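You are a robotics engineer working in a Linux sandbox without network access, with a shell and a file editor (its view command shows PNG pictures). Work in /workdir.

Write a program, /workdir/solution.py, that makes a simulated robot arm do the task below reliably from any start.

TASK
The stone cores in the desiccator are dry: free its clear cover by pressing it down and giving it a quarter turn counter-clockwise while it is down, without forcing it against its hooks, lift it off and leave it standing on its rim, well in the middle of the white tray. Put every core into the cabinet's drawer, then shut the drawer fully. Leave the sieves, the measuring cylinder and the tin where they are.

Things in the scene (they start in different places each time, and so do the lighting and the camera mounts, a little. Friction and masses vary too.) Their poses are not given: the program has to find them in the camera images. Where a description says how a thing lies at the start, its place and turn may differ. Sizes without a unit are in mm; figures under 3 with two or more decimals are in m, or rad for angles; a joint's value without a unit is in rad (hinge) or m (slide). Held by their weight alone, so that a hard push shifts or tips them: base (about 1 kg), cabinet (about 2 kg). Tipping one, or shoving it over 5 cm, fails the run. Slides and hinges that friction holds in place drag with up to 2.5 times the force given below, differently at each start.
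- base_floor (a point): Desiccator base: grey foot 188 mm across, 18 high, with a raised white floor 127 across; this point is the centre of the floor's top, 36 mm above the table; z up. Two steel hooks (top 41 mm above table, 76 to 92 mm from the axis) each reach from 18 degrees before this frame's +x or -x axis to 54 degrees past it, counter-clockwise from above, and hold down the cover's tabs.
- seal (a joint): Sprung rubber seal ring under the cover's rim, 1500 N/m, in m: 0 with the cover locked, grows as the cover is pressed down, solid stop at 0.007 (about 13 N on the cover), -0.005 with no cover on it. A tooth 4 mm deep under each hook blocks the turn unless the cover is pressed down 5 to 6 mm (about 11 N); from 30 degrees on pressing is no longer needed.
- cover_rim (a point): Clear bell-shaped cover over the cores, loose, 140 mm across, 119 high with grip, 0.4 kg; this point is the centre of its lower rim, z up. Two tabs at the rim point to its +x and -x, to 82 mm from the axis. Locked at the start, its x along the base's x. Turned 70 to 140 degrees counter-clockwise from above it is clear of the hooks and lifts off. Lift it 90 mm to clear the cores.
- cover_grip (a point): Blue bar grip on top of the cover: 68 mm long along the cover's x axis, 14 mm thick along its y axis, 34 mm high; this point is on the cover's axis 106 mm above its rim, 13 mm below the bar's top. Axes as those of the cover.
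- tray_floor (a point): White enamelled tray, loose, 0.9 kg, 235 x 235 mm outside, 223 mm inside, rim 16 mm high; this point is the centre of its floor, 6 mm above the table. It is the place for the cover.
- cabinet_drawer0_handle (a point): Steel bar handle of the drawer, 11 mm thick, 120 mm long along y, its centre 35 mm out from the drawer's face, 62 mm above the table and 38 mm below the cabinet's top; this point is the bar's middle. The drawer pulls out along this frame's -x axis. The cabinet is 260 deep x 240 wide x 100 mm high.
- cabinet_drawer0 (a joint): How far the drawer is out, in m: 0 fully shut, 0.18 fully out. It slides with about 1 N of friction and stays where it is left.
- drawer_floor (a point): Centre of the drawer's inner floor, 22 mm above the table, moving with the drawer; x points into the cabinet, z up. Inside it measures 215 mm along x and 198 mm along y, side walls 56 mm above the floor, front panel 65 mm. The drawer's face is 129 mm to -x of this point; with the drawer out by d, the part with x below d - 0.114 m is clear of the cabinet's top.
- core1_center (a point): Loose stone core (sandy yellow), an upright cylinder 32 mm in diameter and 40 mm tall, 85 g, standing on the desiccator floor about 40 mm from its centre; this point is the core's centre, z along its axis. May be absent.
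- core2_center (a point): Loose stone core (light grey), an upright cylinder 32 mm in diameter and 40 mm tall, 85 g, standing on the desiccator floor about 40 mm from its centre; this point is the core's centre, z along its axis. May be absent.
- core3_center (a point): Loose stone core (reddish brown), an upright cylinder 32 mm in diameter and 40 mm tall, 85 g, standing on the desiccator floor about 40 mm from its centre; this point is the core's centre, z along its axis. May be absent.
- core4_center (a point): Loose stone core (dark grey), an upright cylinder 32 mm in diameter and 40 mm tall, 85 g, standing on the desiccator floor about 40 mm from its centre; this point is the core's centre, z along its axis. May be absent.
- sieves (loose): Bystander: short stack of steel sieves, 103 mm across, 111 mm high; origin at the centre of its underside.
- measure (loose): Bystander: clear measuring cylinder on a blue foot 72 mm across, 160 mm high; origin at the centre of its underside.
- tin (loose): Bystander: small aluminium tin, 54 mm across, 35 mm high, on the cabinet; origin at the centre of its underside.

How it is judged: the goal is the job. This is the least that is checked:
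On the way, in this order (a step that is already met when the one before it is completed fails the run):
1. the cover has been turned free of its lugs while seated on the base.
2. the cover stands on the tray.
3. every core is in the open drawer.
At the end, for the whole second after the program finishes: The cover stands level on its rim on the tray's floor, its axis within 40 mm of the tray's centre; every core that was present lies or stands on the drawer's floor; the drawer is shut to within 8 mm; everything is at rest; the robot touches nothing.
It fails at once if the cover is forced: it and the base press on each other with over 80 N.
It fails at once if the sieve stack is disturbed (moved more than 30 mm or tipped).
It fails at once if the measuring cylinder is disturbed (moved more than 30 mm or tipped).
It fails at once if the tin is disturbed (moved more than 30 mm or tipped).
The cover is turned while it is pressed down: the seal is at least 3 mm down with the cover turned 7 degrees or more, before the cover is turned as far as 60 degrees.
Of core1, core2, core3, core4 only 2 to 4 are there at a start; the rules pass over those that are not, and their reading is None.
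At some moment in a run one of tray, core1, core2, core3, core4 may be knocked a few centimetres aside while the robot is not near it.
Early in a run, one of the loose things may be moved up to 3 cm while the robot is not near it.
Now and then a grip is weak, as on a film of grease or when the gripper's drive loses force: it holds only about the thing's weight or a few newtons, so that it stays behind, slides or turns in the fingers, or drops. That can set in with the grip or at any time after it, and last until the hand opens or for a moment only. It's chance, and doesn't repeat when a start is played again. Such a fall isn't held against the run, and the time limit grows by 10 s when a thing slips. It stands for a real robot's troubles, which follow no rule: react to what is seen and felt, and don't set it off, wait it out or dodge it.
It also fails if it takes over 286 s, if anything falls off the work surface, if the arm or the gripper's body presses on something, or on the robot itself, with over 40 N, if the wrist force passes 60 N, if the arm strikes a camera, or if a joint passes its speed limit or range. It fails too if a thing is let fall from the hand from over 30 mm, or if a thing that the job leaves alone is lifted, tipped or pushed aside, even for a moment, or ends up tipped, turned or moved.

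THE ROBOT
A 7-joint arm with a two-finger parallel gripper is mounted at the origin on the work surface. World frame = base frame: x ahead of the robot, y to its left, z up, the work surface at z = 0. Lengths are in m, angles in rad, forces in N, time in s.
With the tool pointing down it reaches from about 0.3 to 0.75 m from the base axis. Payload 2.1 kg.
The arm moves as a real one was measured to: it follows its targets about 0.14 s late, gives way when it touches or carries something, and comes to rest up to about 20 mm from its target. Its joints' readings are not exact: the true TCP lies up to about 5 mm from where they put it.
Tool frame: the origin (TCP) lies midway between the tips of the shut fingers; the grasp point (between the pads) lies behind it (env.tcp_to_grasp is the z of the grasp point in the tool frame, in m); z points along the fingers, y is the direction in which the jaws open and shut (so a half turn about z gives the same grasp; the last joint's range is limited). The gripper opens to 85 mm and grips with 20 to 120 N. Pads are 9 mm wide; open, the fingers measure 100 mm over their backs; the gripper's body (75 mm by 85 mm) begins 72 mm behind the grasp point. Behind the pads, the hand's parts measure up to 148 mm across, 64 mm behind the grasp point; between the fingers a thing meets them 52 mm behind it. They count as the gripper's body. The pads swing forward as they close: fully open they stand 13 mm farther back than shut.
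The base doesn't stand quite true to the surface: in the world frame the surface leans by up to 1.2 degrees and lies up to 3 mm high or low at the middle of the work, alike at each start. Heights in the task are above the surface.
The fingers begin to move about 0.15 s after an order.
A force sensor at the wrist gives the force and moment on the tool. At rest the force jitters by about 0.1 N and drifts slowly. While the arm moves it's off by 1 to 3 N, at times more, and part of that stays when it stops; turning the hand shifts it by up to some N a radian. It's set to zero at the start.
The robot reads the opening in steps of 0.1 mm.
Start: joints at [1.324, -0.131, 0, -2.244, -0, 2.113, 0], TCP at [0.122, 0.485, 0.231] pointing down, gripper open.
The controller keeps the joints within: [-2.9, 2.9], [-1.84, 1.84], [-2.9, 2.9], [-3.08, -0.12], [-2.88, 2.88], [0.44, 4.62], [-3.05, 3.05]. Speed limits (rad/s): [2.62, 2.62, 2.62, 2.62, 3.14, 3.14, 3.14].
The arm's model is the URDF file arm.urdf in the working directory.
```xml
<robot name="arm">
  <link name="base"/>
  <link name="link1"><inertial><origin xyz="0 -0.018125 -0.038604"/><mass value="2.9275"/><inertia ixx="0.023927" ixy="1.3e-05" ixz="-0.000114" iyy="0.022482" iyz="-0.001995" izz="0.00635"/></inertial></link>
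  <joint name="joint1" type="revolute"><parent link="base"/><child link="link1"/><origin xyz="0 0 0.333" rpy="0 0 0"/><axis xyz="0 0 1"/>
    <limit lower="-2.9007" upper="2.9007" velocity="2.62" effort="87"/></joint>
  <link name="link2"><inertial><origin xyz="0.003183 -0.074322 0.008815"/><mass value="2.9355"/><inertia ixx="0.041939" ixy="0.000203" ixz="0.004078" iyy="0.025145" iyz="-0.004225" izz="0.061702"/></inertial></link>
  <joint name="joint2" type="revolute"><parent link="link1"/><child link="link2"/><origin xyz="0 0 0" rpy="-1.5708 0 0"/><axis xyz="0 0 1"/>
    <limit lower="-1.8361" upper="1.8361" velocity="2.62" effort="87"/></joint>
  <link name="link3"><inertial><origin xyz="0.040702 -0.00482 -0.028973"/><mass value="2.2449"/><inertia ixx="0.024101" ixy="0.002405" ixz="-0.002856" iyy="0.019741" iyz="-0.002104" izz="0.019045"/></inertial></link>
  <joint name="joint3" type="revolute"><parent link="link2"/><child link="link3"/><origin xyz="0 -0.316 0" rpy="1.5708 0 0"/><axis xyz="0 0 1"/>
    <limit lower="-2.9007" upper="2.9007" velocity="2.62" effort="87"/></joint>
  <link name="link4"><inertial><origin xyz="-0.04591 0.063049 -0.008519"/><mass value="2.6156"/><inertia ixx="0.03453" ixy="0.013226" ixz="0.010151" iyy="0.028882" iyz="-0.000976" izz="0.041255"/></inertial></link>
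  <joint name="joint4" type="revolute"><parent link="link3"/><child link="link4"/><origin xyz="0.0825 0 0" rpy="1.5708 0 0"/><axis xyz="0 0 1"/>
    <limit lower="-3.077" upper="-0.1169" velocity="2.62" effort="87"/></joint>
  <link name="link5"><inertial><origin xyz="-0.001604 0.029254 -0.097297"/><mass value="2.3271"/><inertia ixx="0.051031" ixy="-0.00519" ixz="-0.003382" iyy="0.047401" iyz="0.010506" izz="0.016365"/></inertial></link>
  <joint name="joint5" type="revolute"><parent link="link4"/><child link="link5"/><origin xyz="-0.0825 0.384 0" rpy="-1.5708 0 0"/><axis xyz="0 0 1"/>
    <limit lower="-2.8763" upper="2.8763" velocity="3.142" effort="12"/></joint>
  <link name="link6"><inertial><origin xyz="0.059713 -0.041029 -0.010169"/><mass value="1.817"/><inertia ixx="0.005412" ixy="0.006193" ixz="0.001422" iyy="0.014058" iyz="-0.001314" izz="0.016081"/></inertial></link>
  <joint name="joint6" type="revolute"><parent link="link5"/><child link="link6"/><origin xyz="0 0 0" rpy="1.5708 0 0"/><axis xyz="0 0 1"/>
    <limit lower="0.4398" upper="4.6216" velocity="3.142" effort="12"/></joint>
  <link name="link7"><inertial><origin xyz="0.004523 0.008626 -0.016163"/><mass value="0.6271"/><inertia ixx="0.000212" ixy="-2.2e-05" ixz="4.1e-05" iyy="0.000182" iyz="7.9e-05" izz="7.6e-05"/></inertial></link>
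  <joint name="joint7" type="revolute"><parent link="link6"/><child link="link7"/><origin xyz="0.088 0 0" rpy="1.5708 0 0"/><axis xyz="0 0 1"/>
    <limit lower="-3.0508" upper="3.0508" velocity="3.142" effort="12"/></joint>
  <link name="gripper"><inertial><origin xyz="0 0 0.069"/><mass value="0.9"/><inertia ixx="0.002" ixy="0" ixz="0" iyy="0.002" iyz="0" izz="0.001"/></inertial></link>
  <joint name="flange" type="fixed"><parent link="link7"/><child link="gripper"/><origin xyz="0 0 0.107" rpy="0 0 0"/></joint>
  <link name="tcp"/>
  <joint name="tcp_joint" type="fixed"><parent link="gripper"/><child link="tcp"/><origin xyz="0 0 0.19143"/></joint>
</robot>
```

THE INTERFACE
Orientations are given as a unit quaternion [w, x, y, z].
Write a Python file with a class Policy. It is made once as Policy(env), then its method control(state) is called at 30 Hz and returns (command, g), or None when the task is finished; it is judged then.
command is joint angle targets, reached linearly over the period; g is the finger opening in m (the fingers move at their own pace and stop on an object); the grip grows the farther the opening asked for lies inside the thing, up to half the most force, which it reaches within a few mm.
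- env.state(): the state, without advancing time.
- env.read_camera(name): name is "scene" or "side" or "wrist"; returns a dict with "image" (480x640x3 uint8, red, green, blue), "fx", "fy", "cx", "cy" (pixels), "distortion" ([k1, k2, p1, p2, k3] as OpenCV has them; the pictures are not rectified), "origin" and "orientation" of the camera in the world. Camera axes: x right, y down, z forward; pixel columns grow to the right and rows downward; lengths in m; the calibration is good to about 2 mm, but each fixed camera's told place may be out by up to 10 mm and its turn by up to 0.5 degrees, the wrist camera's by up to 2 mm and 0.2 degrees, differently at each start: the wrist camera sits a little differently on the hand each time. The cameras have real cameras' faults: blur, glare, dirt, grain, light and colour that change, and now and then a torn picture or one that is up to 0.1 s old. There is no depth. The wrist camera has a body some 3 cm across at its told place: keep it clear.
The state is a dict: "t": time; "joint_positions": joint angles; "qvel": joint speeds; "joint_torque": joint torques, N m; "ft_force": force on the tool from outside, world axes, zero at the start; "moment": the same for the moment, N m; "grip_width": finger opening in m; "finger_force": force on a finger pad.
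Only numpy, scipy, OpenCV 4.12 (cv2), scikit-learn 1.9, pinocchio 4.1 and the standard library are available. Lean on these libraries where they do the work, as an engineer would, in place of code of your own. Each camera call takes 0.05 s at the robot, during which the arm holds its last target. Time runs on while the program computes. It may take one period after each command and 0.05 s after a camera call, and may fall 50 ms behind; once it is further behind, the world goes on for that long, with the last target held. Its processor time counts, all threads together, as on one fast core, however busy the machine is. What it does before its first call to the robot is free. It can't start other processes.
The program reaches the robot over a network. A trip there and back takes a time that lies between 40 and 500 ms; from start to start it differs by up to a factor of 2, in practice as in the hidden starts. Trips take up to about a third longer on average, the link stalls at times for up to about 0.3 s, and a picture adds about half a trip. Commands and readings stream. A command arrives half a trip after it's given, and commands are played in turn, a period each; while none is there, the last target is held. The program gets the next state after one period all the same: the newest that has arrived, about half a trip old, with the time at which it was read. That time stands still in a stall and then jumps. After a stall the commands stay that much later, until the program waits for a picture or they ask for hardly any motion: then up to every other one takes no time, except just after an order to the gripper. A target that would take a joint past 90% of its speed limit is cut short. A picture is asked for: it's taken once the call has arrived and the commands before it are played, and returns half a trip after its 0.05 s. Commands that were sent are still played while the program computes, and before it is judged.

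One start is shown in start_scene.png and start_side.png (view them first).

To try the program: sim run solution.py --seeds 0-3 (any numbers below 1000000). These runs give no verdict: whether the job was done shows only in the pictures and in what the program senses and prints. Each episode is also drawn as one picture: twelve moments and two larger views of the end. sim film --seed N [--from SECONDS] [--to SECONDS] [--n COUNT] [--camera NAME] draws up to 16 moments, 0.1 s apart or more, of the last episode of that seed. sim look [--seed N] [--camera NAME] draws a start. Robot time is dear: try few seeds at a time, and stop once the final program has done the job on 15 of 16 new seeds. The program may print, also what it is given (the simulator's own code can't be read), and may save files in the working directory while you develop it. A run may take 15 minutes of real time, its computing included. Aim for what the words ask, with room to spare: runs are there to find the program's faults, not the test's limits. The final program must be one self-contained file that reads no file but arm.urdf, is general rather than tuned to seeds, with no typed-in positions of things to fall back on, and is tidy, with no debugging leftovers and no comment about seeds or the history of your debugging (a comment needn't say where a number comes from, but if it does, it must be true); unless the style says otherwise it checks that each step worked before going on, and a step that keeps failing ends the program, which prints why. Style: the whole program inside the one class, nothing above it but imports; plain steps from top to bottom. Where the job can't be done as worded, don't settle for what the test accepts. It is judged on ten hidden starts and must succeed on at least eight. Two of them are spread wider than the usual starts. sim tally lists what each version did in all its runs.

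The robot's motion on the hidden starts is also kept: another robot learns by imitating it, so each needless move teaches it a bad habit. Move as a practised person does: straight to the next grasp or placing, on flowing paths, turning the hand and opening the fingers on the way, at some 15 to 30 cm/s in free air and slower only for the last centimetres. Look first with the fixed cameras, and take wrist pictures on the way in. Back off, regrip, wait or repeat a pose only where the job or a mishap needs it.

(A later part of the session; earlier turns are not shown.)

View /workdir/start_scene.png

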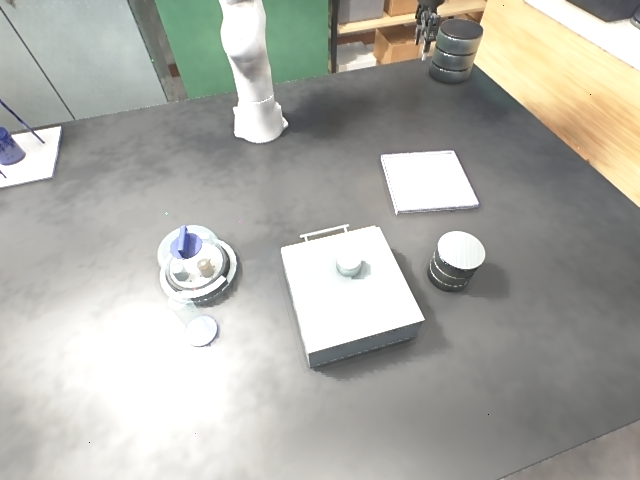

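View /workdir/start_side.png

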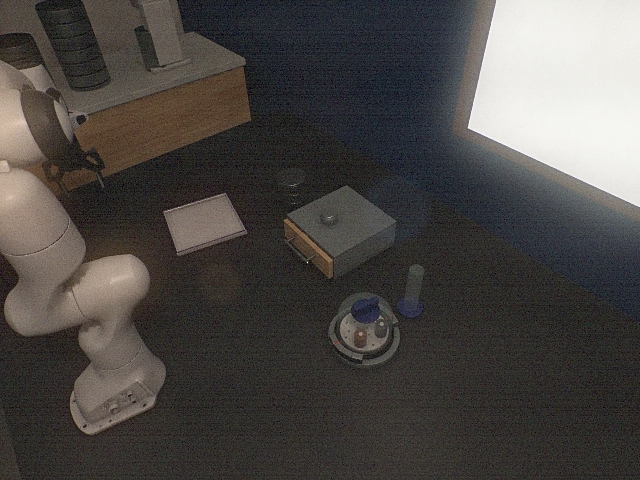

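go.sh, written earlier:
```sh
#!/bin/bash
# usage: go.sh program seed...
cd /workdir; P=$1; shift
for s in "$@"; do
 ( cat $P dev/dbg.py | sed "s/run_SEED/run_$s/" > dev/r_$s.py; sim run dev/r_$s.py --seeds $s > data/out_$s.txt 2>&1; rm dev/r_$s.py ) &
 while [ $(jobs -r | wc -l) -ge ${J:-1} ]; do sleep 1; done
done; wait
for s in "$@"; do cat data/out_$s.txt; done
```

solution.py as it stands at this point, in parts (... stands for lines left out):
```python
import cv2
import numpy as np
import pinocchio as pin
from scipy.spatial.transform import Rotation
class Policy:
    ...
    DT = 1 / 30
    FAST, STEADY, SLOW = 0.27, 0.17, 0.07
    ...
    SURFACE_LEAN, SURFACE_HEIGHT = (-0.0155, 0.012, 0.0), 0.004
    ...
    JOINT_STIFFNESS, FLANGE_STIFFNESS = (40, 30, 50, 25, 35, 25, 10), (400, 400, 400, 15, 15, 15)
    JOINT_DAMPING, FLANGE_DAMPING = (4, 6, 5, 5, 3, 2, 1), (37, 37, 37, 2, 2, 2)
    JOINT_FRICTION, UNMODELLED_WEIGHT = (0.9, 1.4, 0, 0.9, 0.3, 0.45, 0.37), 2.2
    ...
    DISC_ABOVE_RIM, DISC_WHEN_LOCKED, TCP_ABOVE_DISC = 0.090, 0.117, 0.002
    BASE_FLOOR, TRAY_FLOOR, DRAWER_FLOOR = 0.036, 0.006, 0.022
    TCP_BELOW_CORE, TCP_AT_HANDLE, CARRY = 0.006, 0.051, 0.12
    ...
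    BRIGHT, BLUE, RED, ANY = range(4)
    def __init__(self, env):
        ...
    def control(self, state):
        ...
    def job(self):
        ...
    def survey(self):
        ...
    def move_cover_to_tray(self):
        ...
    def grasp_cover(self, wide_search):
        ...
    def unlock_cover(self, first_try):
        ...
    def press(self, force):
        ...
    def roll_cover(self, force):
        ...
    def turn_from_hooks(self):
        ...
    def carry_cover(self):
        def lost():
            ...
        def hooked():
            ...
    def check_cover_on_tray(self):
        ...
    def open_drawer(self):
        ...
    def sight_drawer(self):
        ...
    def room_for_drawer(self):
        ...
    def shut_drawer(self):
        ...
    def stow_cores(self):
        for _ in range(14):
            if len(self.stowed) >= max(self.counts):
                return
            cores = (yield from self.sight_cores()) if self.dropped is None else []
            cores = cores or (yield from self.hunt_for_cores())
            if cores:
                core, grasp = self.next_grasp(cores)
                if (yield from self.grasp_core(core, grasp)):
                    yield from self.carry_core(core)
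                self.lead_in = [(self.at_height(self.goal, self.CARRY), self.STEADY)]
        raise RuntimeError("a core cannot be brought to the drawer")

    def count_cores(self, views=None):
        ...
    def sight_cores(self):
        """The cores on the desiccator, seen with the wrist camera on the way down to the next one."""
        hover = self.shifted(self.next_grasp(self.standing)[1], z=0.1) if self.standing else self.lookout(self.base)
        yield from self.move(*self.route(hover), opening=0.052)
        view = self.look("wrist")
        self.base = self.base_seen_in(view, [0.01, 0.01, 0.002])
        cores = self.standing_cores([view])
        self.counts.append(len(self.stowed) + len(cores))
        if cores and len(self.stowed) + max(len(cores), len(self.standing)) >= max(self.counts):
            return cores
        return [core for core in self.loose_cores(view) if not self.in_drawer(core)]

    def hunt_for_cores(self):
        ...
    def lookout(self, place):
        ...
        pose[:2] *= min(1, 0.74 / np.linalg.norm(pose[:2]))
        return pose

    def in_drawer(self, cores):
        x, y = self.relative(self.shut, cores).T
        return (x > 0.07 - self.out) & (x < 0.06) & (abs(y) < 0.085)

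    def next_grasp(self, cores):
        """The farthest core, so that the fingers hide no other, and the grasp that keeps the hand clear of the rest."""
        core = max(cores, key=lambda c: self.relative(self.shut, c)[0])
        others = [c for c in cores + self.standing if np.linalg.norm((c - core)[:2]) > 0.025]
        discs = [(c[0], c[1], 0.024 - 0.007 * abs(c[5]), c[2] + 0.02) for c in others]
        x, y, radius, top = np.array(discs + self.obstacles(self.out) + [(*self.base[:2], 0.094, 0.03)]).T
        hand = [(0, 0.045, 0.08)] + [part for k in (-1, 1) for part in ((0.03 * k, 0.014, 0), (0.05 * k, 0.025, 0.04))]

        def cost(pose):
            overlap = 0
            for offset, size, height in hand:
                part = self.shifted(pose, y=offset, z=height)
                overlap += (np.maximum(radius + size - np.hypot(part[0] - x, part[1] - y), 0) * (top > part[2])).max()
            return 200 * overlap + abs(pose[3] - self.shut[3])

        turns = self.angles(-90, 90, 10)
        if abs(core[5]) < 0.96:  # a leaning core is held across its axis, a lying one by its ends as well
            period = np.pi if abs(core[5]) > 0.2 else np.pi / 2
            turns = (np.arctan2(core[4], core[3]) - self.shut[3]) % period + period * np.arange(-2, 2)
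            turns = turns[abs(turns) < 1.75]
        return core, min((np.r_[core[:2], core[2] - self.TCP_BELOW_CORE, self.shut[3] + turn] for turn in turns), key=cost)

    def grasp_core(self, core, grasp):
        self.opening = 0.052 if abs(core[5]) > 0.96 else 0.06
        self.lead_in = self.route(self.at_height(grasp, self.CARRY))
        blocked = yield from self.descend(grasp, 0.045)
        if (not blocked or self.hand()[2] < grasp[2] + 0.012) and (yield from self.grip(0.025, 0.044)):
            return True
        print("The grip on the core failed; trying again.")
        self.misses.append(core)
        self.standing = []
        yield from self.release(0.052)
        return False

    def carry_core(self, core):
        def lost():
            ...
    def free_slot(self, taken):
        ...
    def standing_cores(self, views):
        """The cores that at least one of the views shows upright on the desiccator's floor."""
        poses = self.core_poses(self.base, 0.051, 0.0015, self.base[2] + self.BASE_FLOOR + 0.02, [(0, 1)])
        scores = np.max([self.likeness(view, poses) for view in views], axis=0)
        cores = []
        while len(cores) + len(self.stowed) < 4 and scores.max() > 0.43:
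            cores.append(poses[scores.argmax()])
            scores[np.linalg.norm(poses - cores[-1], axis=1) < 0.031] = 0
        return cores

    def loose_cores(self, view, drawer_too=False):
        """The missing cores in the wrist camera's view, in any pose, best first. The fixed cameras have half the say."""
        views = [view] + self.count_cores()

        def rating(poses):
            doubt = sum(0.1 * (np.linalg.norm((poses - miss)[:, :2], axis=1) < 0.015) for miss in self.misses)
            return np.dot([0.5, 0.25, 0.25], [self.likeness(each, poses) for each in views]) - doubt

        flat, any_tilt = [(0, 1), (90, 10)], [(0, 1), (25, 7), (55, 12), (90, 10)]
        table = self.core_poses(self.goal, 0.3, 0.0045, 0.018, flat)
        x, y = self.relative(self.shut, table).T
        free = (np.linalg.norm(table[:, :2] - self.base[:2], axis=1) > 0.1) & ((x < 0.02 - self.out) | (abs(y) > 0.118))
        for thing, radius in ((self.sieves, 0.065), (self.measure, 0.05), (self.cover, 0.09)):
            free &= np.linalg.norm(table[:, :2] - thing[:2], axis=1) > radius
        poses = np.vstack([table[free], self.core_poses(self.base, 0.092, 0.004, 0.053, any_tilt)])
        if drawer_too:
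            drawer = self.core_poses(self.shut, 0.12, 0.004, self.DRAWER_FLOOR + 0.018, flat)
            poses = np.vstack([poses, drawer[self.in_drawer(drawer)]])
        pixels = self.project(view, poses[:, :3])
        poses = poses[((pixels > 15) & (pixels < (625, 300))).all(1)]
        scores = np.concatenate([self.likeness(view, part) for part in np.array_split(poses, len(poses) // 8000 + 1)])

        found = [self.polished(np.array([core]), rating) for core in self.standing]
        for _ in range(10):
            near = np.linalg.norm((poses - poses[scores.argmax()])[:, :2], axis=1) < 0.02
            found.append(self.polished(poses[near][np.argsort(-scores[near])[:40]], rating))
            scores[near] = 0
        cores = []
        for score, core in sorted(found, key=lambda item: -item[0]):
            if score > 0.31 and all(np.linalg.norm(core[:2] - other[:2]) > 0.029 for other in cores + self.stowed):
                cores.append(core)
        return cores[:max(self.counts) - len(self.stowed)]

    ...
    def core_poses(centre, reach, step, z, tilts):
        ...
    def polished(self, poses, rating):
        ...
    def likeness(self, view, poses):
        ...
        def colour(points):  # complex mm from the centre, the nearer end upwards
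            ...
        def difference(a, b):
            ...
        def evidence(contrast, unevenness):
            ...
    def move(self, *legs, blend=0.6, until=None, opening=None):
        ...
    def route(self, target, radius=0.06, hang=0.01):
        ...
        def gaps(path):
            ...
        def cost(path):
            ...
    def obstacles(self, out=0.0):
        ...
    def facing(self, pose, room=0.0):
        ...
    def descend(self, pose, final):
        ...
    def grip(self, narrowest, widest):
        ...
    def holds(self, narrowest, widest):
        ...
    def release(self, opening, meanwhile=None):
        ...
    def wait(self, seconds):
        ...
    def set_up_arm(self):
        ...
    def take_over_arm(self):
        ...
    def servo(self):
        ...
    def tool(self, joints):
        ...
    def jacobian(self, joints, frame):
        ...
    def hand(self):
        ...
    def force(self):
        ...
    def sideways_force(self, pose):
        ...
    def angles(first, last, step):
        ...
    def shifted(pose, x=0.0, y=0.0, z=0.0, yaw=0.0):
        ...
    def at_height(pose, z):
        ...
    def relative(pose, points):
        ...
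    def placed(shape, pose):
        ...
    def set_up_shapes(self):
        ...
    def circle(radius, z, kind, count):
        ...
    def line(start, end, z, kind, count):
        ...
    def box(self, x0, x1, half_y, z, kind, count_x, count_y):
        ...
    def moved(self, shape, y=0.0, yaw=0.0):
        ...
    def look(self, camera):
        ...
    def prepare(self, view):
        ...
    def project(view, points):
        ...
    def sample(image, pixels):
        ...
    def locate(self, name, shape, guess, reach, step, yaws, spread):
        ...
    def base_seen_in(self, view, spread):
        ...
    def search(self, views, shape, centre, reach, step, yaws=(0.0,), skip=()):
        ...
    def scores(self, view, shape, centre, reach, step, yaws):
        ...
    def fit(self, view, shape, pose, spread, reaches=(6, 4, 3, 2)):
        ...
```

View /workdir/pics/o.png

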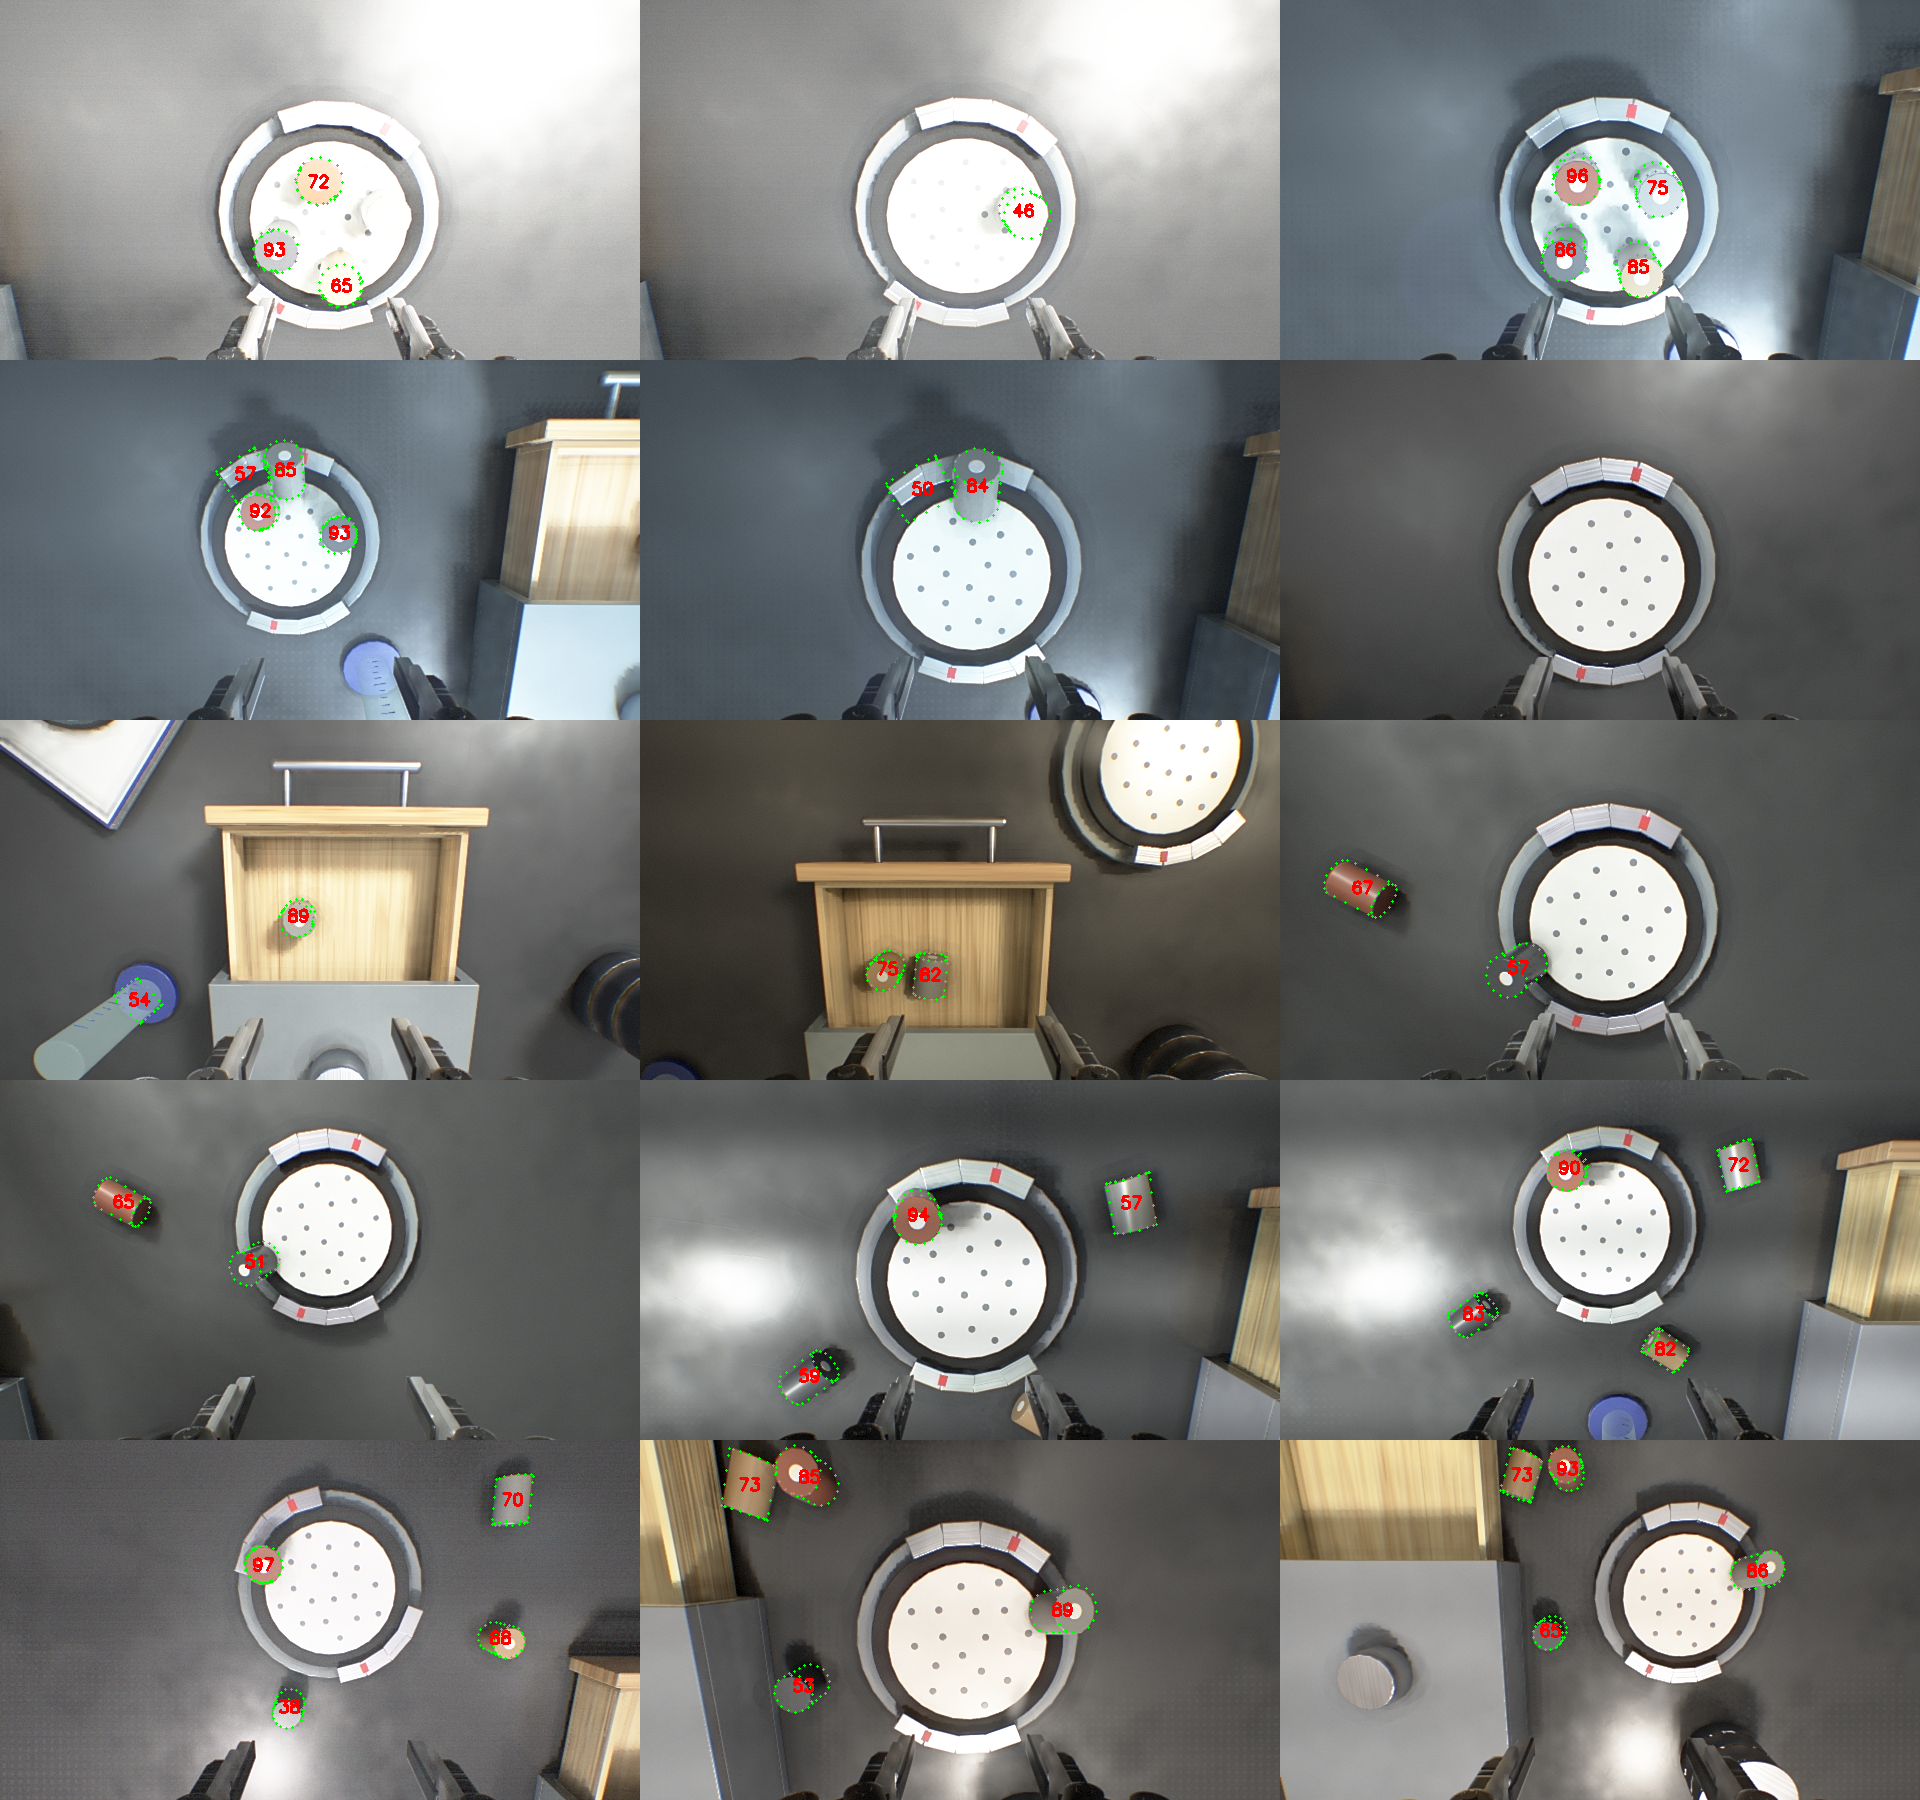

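```bash
cd /workdir && python - <<'E'
s=open('solution.py').read()
def rep(a,b):
    global s
    assert s.count(a)==1,(a,s.count(a)); s=s.replace(a,b)
rep('''            cores.append(poses[scores.argmax()])
            scores[np.linalg.norm(poses - cores[-1], axis=1) < 0.031] = 0
        return cores
''','''            distance = np.linalg.norm(poses - poses[scores.argmax()], axis=1)
            cores.append(poses[(distance < 0.005) & (scores > 0.9 * scores.max())].mean(0))
            scores[distance < 0.031] = 0
        return sorted(cores, key=lambda core: -self.relative(self.cabinet, core)[0])
''')
rep('''"""The cores that at least one of the views shows upright on the desiccator's floor."""''','''"""The cores that any of the views shows upright on the desiccator's floor.

        The farthest comes first: with the hand over it, the fingers hide none of the others.
        """''')
rep('''    def next_grasp(self, cores):
        """The farthest core, so that the fingers hide no other, and the grasp that keeps the hand clear of the rest."""
        core = max(cores, key=lambda c: self.relative(self.shut, c)[0])
''','''    def plan_grasp(self, cores):
        """The grasp on the first core that keeps the hand clearest of everything else."""
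        core = cores[0]
''')
rep("return core, min((np.r_[core","return min((np.r_[core")
rep("self.next_grasp(self.standing)[1]","self.plan_grasp(self.standing)")
rep('''                core, grasp = self.next_grasp(cores)
                if (yield from self.grasp_core(core, grasp)):
                    yield from self.carry_core(core)''','''                if (yield from self.grasp_core(cores)):
                    yield from self.carry_core(cores[0])''')
rep('''    def grasp_core(self, core, grasp):
''','''    def grasp_core(self, cores):
        core, grasp = cores[0], self.plan_grasp(cores)
''')
rep("(self.measure, 0.05), (self.cover","(self.measure, 0.06), (self.cover")
open('solution.py','w').write(s)
E
J=4 dev/go.sh solution.py 0 7 10 14 | grep -v -E "peaks|printed|1 run"; sim tally | tail -5
```

```text
seed 0: ran (60.33 s, 1.11 s of it while the program computed)
    0.2 standing 2 [[8, -37, [54, 36]], [-38, -1, [12, 57]]]
    2.4 cover [ 0.4713  0.4068  0.1155 -0.5686] moved [ 0.0073 -0.0072 -0.0015  0.0422] score 0.71 1
    3.9 grip True 11.7 62 [ 0.7  0.1 -0.7  1.3] [-2.1 -0.8  3.6]
    6.9 turned 41
    8.2 turned 91
    12.3 tray [ 0.3969 -0.3058  0.0036  0.3064] moved [0.0049 0.0002 0.0036 0.0446] score 0.69 1
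    13.4 release 11.7 62 [ 0.3993 -0.3044  0.0966  1.6402] [ 2.4  1.4  3.6 -0.4] [-1.6  5.6  3.2]
    13.7 standing 2 [[16, -35, [64, 12]]]
    16.0 handle [ 0.5171 -0.0158 -0.0014  0.0726] moved [ 0.011   0.0003 -0.0014  0.0028] score 0.64 1
    out 0.0020 room 1.035
    17.7 grip True 6.8 60 [ 0.5  0.  -1.   1.1] [-1.1  0.2  3.4]
    19.3 release 6.8 60 [ 0.384  -0.0251  0.0494  1.6398] [-0.5  0.4 -0.3 -3.7] [ 2.  -1.  -0.5]
    19.7 standing 2 [[16, -35, [44, 1]]]
    22.4 standing 1 [[16, -36, [63]]]
    22.6 standing 2 [[16, -36, [63, 73]], [-37, -8, [18, 72]]]
    22.6 LOOSE [([0.486, 0.369, 0.057, -0.024, 0.001, 1.0], 62), ([0.434, 0.398, 0.058, -0.087, -0.087, 0.992], 48)]
    24.5 grip True 28.9 60 [ 1.1 -0.4 -0.2 -4.4] [-1.  -0.3  5.1]
    27.8 release 28.9 61 [ 0.5247 -0.0598  0.0367  0.0743] [-2.7  0.4  2.3  1.7] [-3.6  3.8 17.6]
    28.4 standing 2 [[37, 13, [36, 77]], [-37, -8, [32, 72]]]
    31.7 standing 1 [[37, 12, [46]], [-36, -10, [90]]]
    33.3 grip True 28.9 60 [ 2.2 -0.5 -1.2 -4. ] [0.2 0.4 3.5]
    36.4 release 28.9 61 [ 0.4786 -0.0327  0.0359  0.0728] [1.5 1.1 1.  0.2] [-2.5  1.8  8.8]
    36.8 standing 2 [[-17, 44, [46, 22]], [-36, -8, [23, 69]]]
    39.8 standing 1 [[-35, -10, [55]]]
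    41.5 grip True 28.8 60 [1.  0.9 0.3 9.4] [-0.3  0.   2.9]
    44.6 release 28.8 61 [0.522  0.0006 0.0381 0.0741] [-1.1  0.9  3.8  1.4] [-3.2 -0.  10.8]
    45.0 standing 2 [[-15, 41, [47, 70]]]
    48.0 standing 1 []
    48.2 standing 2 [[-14, 42, [36, 69]]]
    48.2 LOOSE [([0.456, 0.448, 0.058, -0.045, -0.013, 0.999], 30)]
    50.2 grip True 28.8 60 [0.9 0.2 0.2 5.5] [-0.5 -0.3  4.3]
    53.3 release 28.8 60 [0.4746 0.0255 0.038  0.0739] [ 1.8 -0.6  3.   1.2] [-1.2 -1.6  7.1]
    53.8 standing 2 []
    Done: the cover is on the tray and 4 cores are in the shut drawer.
    shut [ 0.5191 -0.0157 -0.0014  0.0726] [ 0.4654 -0.0196  0.1098  0.0722] [2, 2, 2, 1, 1, 1, 2, 3, 3, 4, 3, 4, 3, 4, 4]
seed 0 drawn, picture: /workdir/pics/film_85_0.png
seed 7: ran (60.61 s, 1.43 s of it while the program computed)
    0.2 standing 2 [[38, 18, [63, 4]], [17, -39, [54, 38]], [-21, 37, [55, 23]], [-35, -17, [7, 59]]]
    4.7 cover [ 0.5346 -0.3545  0.1162 -0.3196] moved [-0.0014 -0.0065 -0.0008  0.0294] score 0.61 1
    6.2 grip True 11.5 62 [ 1.2 -0.1 -0.3 -1. ] [-1.4  2.   3.1]
    9.2 turned 44
    10.5 turned 91
    15.0 tray [0.5029 0.3975 0.0025 0.98  ] moved [ 0.0029 -0.0165  0.0025  0.0201] score 0.54 1
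    16.1 release 11.5 62 [0.5037 0.3981 0.0984 1.5083] [0.8 0.6 7.6 7.3] [1.4 0.  0.7]
    16.6 standing 2 [[37, 19, [79, 33]], [20, -37, [81, 43]], [-22, 34, [79, 48]], [-36, -23, [57, 30]]]
    19.1 handle [ 0.5417 -0.0275  0.0034 -0.0462] moved [ 0.0115 -0.0137  0.0034  0.0237] score 0.80 1
    out 0.0010 room 1.035
    20.9 grip True 6.4 60 [ 0.4  0.  -0.4 -1.9] [-0.9  0.4  3.3]
    22.4 release 6.4 60 [ 0.4055 -0.021   0.0546  1.5213] [-2.3  0.3  0.3 -3.4] [1.3 1.5 0.3]
    22.8 standing 2 [[37, 20, [80, 36]], [20, -37, [80, 44]], [-22, 34, [79, 50]], [-36, -23, [56, 29]]]
    25.2 standing 1 [[37, 21, [77]], [20, -35, [85]], [-22, 36, [72]], [-35, -22, [90]]]
    26.8 grip True 29.1 59 [ 1.1 -0.4 -0.3 -5.2] [-0.4  0.2 -0.9]
    29.7 release 29.1 61 [ 0.5475  0.0175  0.0354 -0.0521] [-1.3  0.3 -0.4 -6. ] [-5.1  0.8 16.7]
    30.0 standing 2 [[18, -37, [79, 34]], [-37, -23, [60, 15]]]
    32.9 standing 1 [[20, -35, [80]], [-33, -21, [92]]]
    33.1 standing 2 [[18, -37, [77, 32]], [-37, -23, [61, 15]]]
    33.1 LOOSE [([0.555, -0.392, 0.058, 0.008, -0.035, 0.999], 80), ([0.465, -0.353, 0.055, -0.593, -0.019, 0.805], 86), ([0.502, -0.378, 0.058, -0.093, -0.064, 0.994], 94)]
    35.1 grip True 28.8 60 [ 1.4 -0.1  0.3  1.5] [-0.   0.3  2. ]
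    37.9 release 28.8 61 [ 0.5002 -0.0115  0.0389 -0.0559] [ 1.4 -0.9  1.5 -9.7] [-1.4  3.3 10.6]
    38.3 standing 2 [[-37, -23, [61, 20]]]
    40.9 standing 1 [[-33, -21, [73]]]
    41.1 standing 2 [[-38, -23, [64, 12]]]
    41.1 LOOSE [([0.466, -0.351, 0.052, -0.565, -0.05, 0.823], 88), ([0.498, -0.377, 0.058, 0.093, -0.022, 0.995], 82)]
    43.3 grip True 28.8 58 [ 1.  -1.1  0.1  0.7] [-1.2  1.6  5. ]
    46.2 release 28.7 58 [ 0.546  -0.0418  0.0402 -0.0507] [-0.1  0.9  0.6 -4.5] [ 0.   0.1 -1.1]
    46.8 standing 2 [[-35, -21, [60, 39]]]
    49.4 standing 1 [[-34, -21, [87]]]
    51.0 grip True 29.1 59 [1.6 0.2 0.2 4.1] [ 0.2 -0.2 -0.9]
    53.6 release 29.1 62 [ 0.4971 -0.0722  0.0357 -0.0567] [  1.   -1.8   0.7 -10.5] [-4.4  2.1 16.9]
    54.0 standing 2 []
    Done: the cover is on the tray and 4 cores are in the shut drawer.
    shut [ 0.5426 -0.0276  0.0034 -0.0462] [ 0.4882 -0.024   0.1149 -0.0422] [2, 2, 4, 4, 4, 4, 3, 3, 3, 3, 3, 3, 4, 4, 4]
seed 7 drawn, picture: /workdir/pics/film_86_7.png
seed 10: ran (53.68 s, 0.22 s of it while the program computed)
    0.2 standing 2 [[-38, -13, [11, 45]]]
    2.6 cover [ 0.4937  0.3884  0.1159 -0.4073] moved [-0.0003 -0.0136 -0.0011  0.0291] score 0.62 1
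    4.2 grip True 11.7 62 [1.1 0.8 0.  1.3] [-0.6  0.4  3.4]
    7.2 turned 31
    10.2 turned 74
    11.0 turned 91
    15.0 tray [ 0.3715 -0.2931  0.0014  0.9278] moved [ 0.0035 -0.0051  0.0014 -0.0322] score 0.66 1
    16.1 release 11.7 73 [ 0.372  -0.2935  0.0931  1.5693] [ 0.5 -0.4  3.  -1.5] [-0.9 -2.1  0.4]
    16.4 standing 2 [[-31, -29, [68, 2]]]
    18.9 handle [ 0.6109 -0.0353 -0.0016  0.0214] moved [ 0.0029 -0.0113 -0.0016  0.0214] score 0.68 1
    out 0.0045 room 0.268
    20.6 grip True 6.7 60 [ 0.6  0.1 -0.7  3.7] [-0.6 -0.1  1.4]
    22.2 release 6.7 60 [ 0.4793 -0.037   0.0494  1.5905] [-1.2  1.1 -0.1 -1.7] [ 1.5 -1.5 -0.7]
    22.6 standing 2 [[-30, -29, [64, 11]]]
    25.2 standing 1 [[32, -29, [69]], [-27, -31, [96]]]
    26.9 grip True 29.1 60 [ 0.3  0.4  0.7 10. ] [-0.8 -0.   1.5]
    30.1 release 29.1 61 [ 0.6206 -0.0793  0.0349  0.0246] [-0.4  0.7  0.4  3.2] [-3.2  1.7 12.1]
    30.5 standing 2 [[21, 20, [39, 76]], [-29, -29, [51, 66]]]
    33.7 standing 1 [[20, 18, [83]], [-28, -31, [96]]]
    35.2 grip True 29.1 60 [ 1.3 -0.6  0.2 -1. ] [-0.4 -0.1  3.5]
    38.6 release 30.6 25 [ 0.5725 -0.0498  0.0341  0.0243] [0.5 1.3 0.1 2.9] [-0.1 -0.2 -0.8]
    39.0 standing 2 [[-28, -29, [50, 66]]]
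    41.8 standing 1 [[-28, -31, [97]]]
    43.4 grip True 29.2 60 [ 0.9 -0.2 -0.2  0.9] [-0.4 -0.5  5.4]
    46.6 release 29.2 59 [ 0.62   -0.0198  0.034   0.0244] [ 0.3  0.3 -0.   3. ] [-0.  -0.2 -1.2]
    46.9 standing 2 []
    Done: the cover is on the tray and 3 cores are in the shut drawer.
    shut [ 0.6155 -0.0352 -0.0016  0.0214] [ 0.5619 -0.0347  0.1093  0.0206] [2, 2, 1, 1, 1, 2, 3, 3, 3, 3, 3]
seed 10 drawn, picture: /workdir/pics/film_88_10.png
seed 14: ran (60.08 s, 0.42 s of it while the program computed)
    0.2 standing 2 [[31, -13, [61, 6]], [12, 40, [63, 14]], [-16, -40, [2, 56]], [-37, 16, [3, 62]]]
    4.5 cover [ 0.4421 -0.3537  0.1167  0.4481] moved [ 0.0021  0.0003 -0.0003  0.0117] score 0.73 1
    6.0 grip True 11.5 61 [ 0.8  0.3 -0.9 -2.3] [-2.4  0.9  4.1]
    9.0 turned 32
    10.5 turned 82
    11.2 turned 89
    15.0 tray [0.3842 0.2717 0.0022 0.4812] moved [-0.0018 -0.0103  0.0022 -0.0424] score 0.56 1
    16.2 release 12.2 61 [ 0.3865  0.2711  0.0916 -1.5652] [ 2.2 -0.6  4.1  5.6] [0.4 0.5 4.5]
    16.6 standing 2 [[34, 4, [70, 77]], [5, -43, [40, 86]], [-7, 43, [50, 80]], [-39, -2, [70, 64]]]
    18.8 handle [0.5918 0.0288 0.0014 0.0317] moved [ 0.0018 -0.0072  0.0014  0.0317] score 0.80 1
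    out 0.0080 room 0.248
    20.5 grip True 6.6 60 [ 0.6 -0.2 -0.5 -2.1] [-0.7 -0.2  1.9]
    22.0 release 6.6 60 [ 0.463   0.0245  0.0525 -1.5404] [-1.9 -0.2  0.1 -1.3] [ 1.6  1.  -0.1]
    22.4 standing 2 [[35, 4, [36, 81]], [5, -43, [30, 88]], [-7, 43, [25, 79]], [-37, -3, [47, 75]]]
    24.9 standing 1 [[34, 4, [67]], [5, -44, [78]], [-6, 43, [80]], [-39, -2, [51]]]
    26.5 grip True 29.1 60 [ 0.6 -0.4 -0.7  6.1] [-0.4 -0.   3.3]
    29.7 release 29.1 61 [0.602  0.0736 0.035  0.0278] [-0.7 -0.6  0.3 -3.9] [-4.5  2.1 14.3]
    30.0 standing 2 [[4, -44, [45, 90]], [-7, 43, [28, 79]], [-38, -3, [57, 86]]]
    33.1 standing 1 [[4, -45, [74]], [-7, 43, [77]], [-36, -2, [75]]]
    34.7 grip True 29.1 59 [ 0.5 -0.5 -0.4 -0.8] [-0.1 -0.2  0.8]
    38.1 release 31.2 11 [0.5555 0.0418 0.0338 0.0243] [ 0.5 -0.8 -0.2 -7.3] [-0.1  0.3 -0.7]
    38.5 standing 2 [[-7, 43, [54, 81]], [-37, -3, [55, 87]]]
    41.1 standing 1 [[-8, 43, [75]], [-37, -2, [73]]]
    42.6 grip True 29.1 59 [ 0.8 -0.7 -1.  -0.4] [-0.5 -0.4 -0.9]
    45.5 release 29.1 61 [0.604  0.0132 0.0343 0.0261] [-0.6 -1.  -0.1 -5.6] [-5.   1.  14.8]
    45.9 standing 2 [[-38, -3, [66, 90]]]
    48.7 standing 1 [[-38, -2, [75]]]
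    50.3 grip True 29.2 59 [ 0.8 -0.7 -1.1 -1.9] [ 0.6 -0.  -1. ]
    53.2 release 29.2 60 [ 0.5569 -0.0184  0.0341  0.0234] [ 0.  -1.1 -0.2 -8.3] [-1.2  1.5  7.1]
    53.6 standing 2 []
    Done: the cover is on the tray and 4 cores are in the shut drawer.
    shut [0.5998 0.029  0.0014 0.0317] [0.5441 0.0279 0.1123 0.037 ] [2, 2, 4, 4, 4, 4, 4, 4, 4, 4, 4, 4, 4]
seed 14 drawn, picture: /workdir/pics/film_87_14.png
version 61, dev/r_7.py: 1 runs, on seeds 7; peak wrist force 19 N, highest fall 1 mm, largest shift of a thing to be left alone 0 mm
version 62, dev/r_0.py: 1 runs, on seeds 0; peak wrist force 18 N, highest fall 0 mm, largest shift of a thing to be left alone 0 mm
version 63, dev/r_10.py: 1 runs, on seeds 10; peak wrist force 18 N, highest fall 0 mm, largest shift of a thing to be left alone 0 mm
version 64, dev/r_14.py: 1 runs, on seeds 14; peak wrist force 15 N, highest fall 0 mm, largest shift of a thing to be left alone 0 mm
The program as it stands hasn't run.
```

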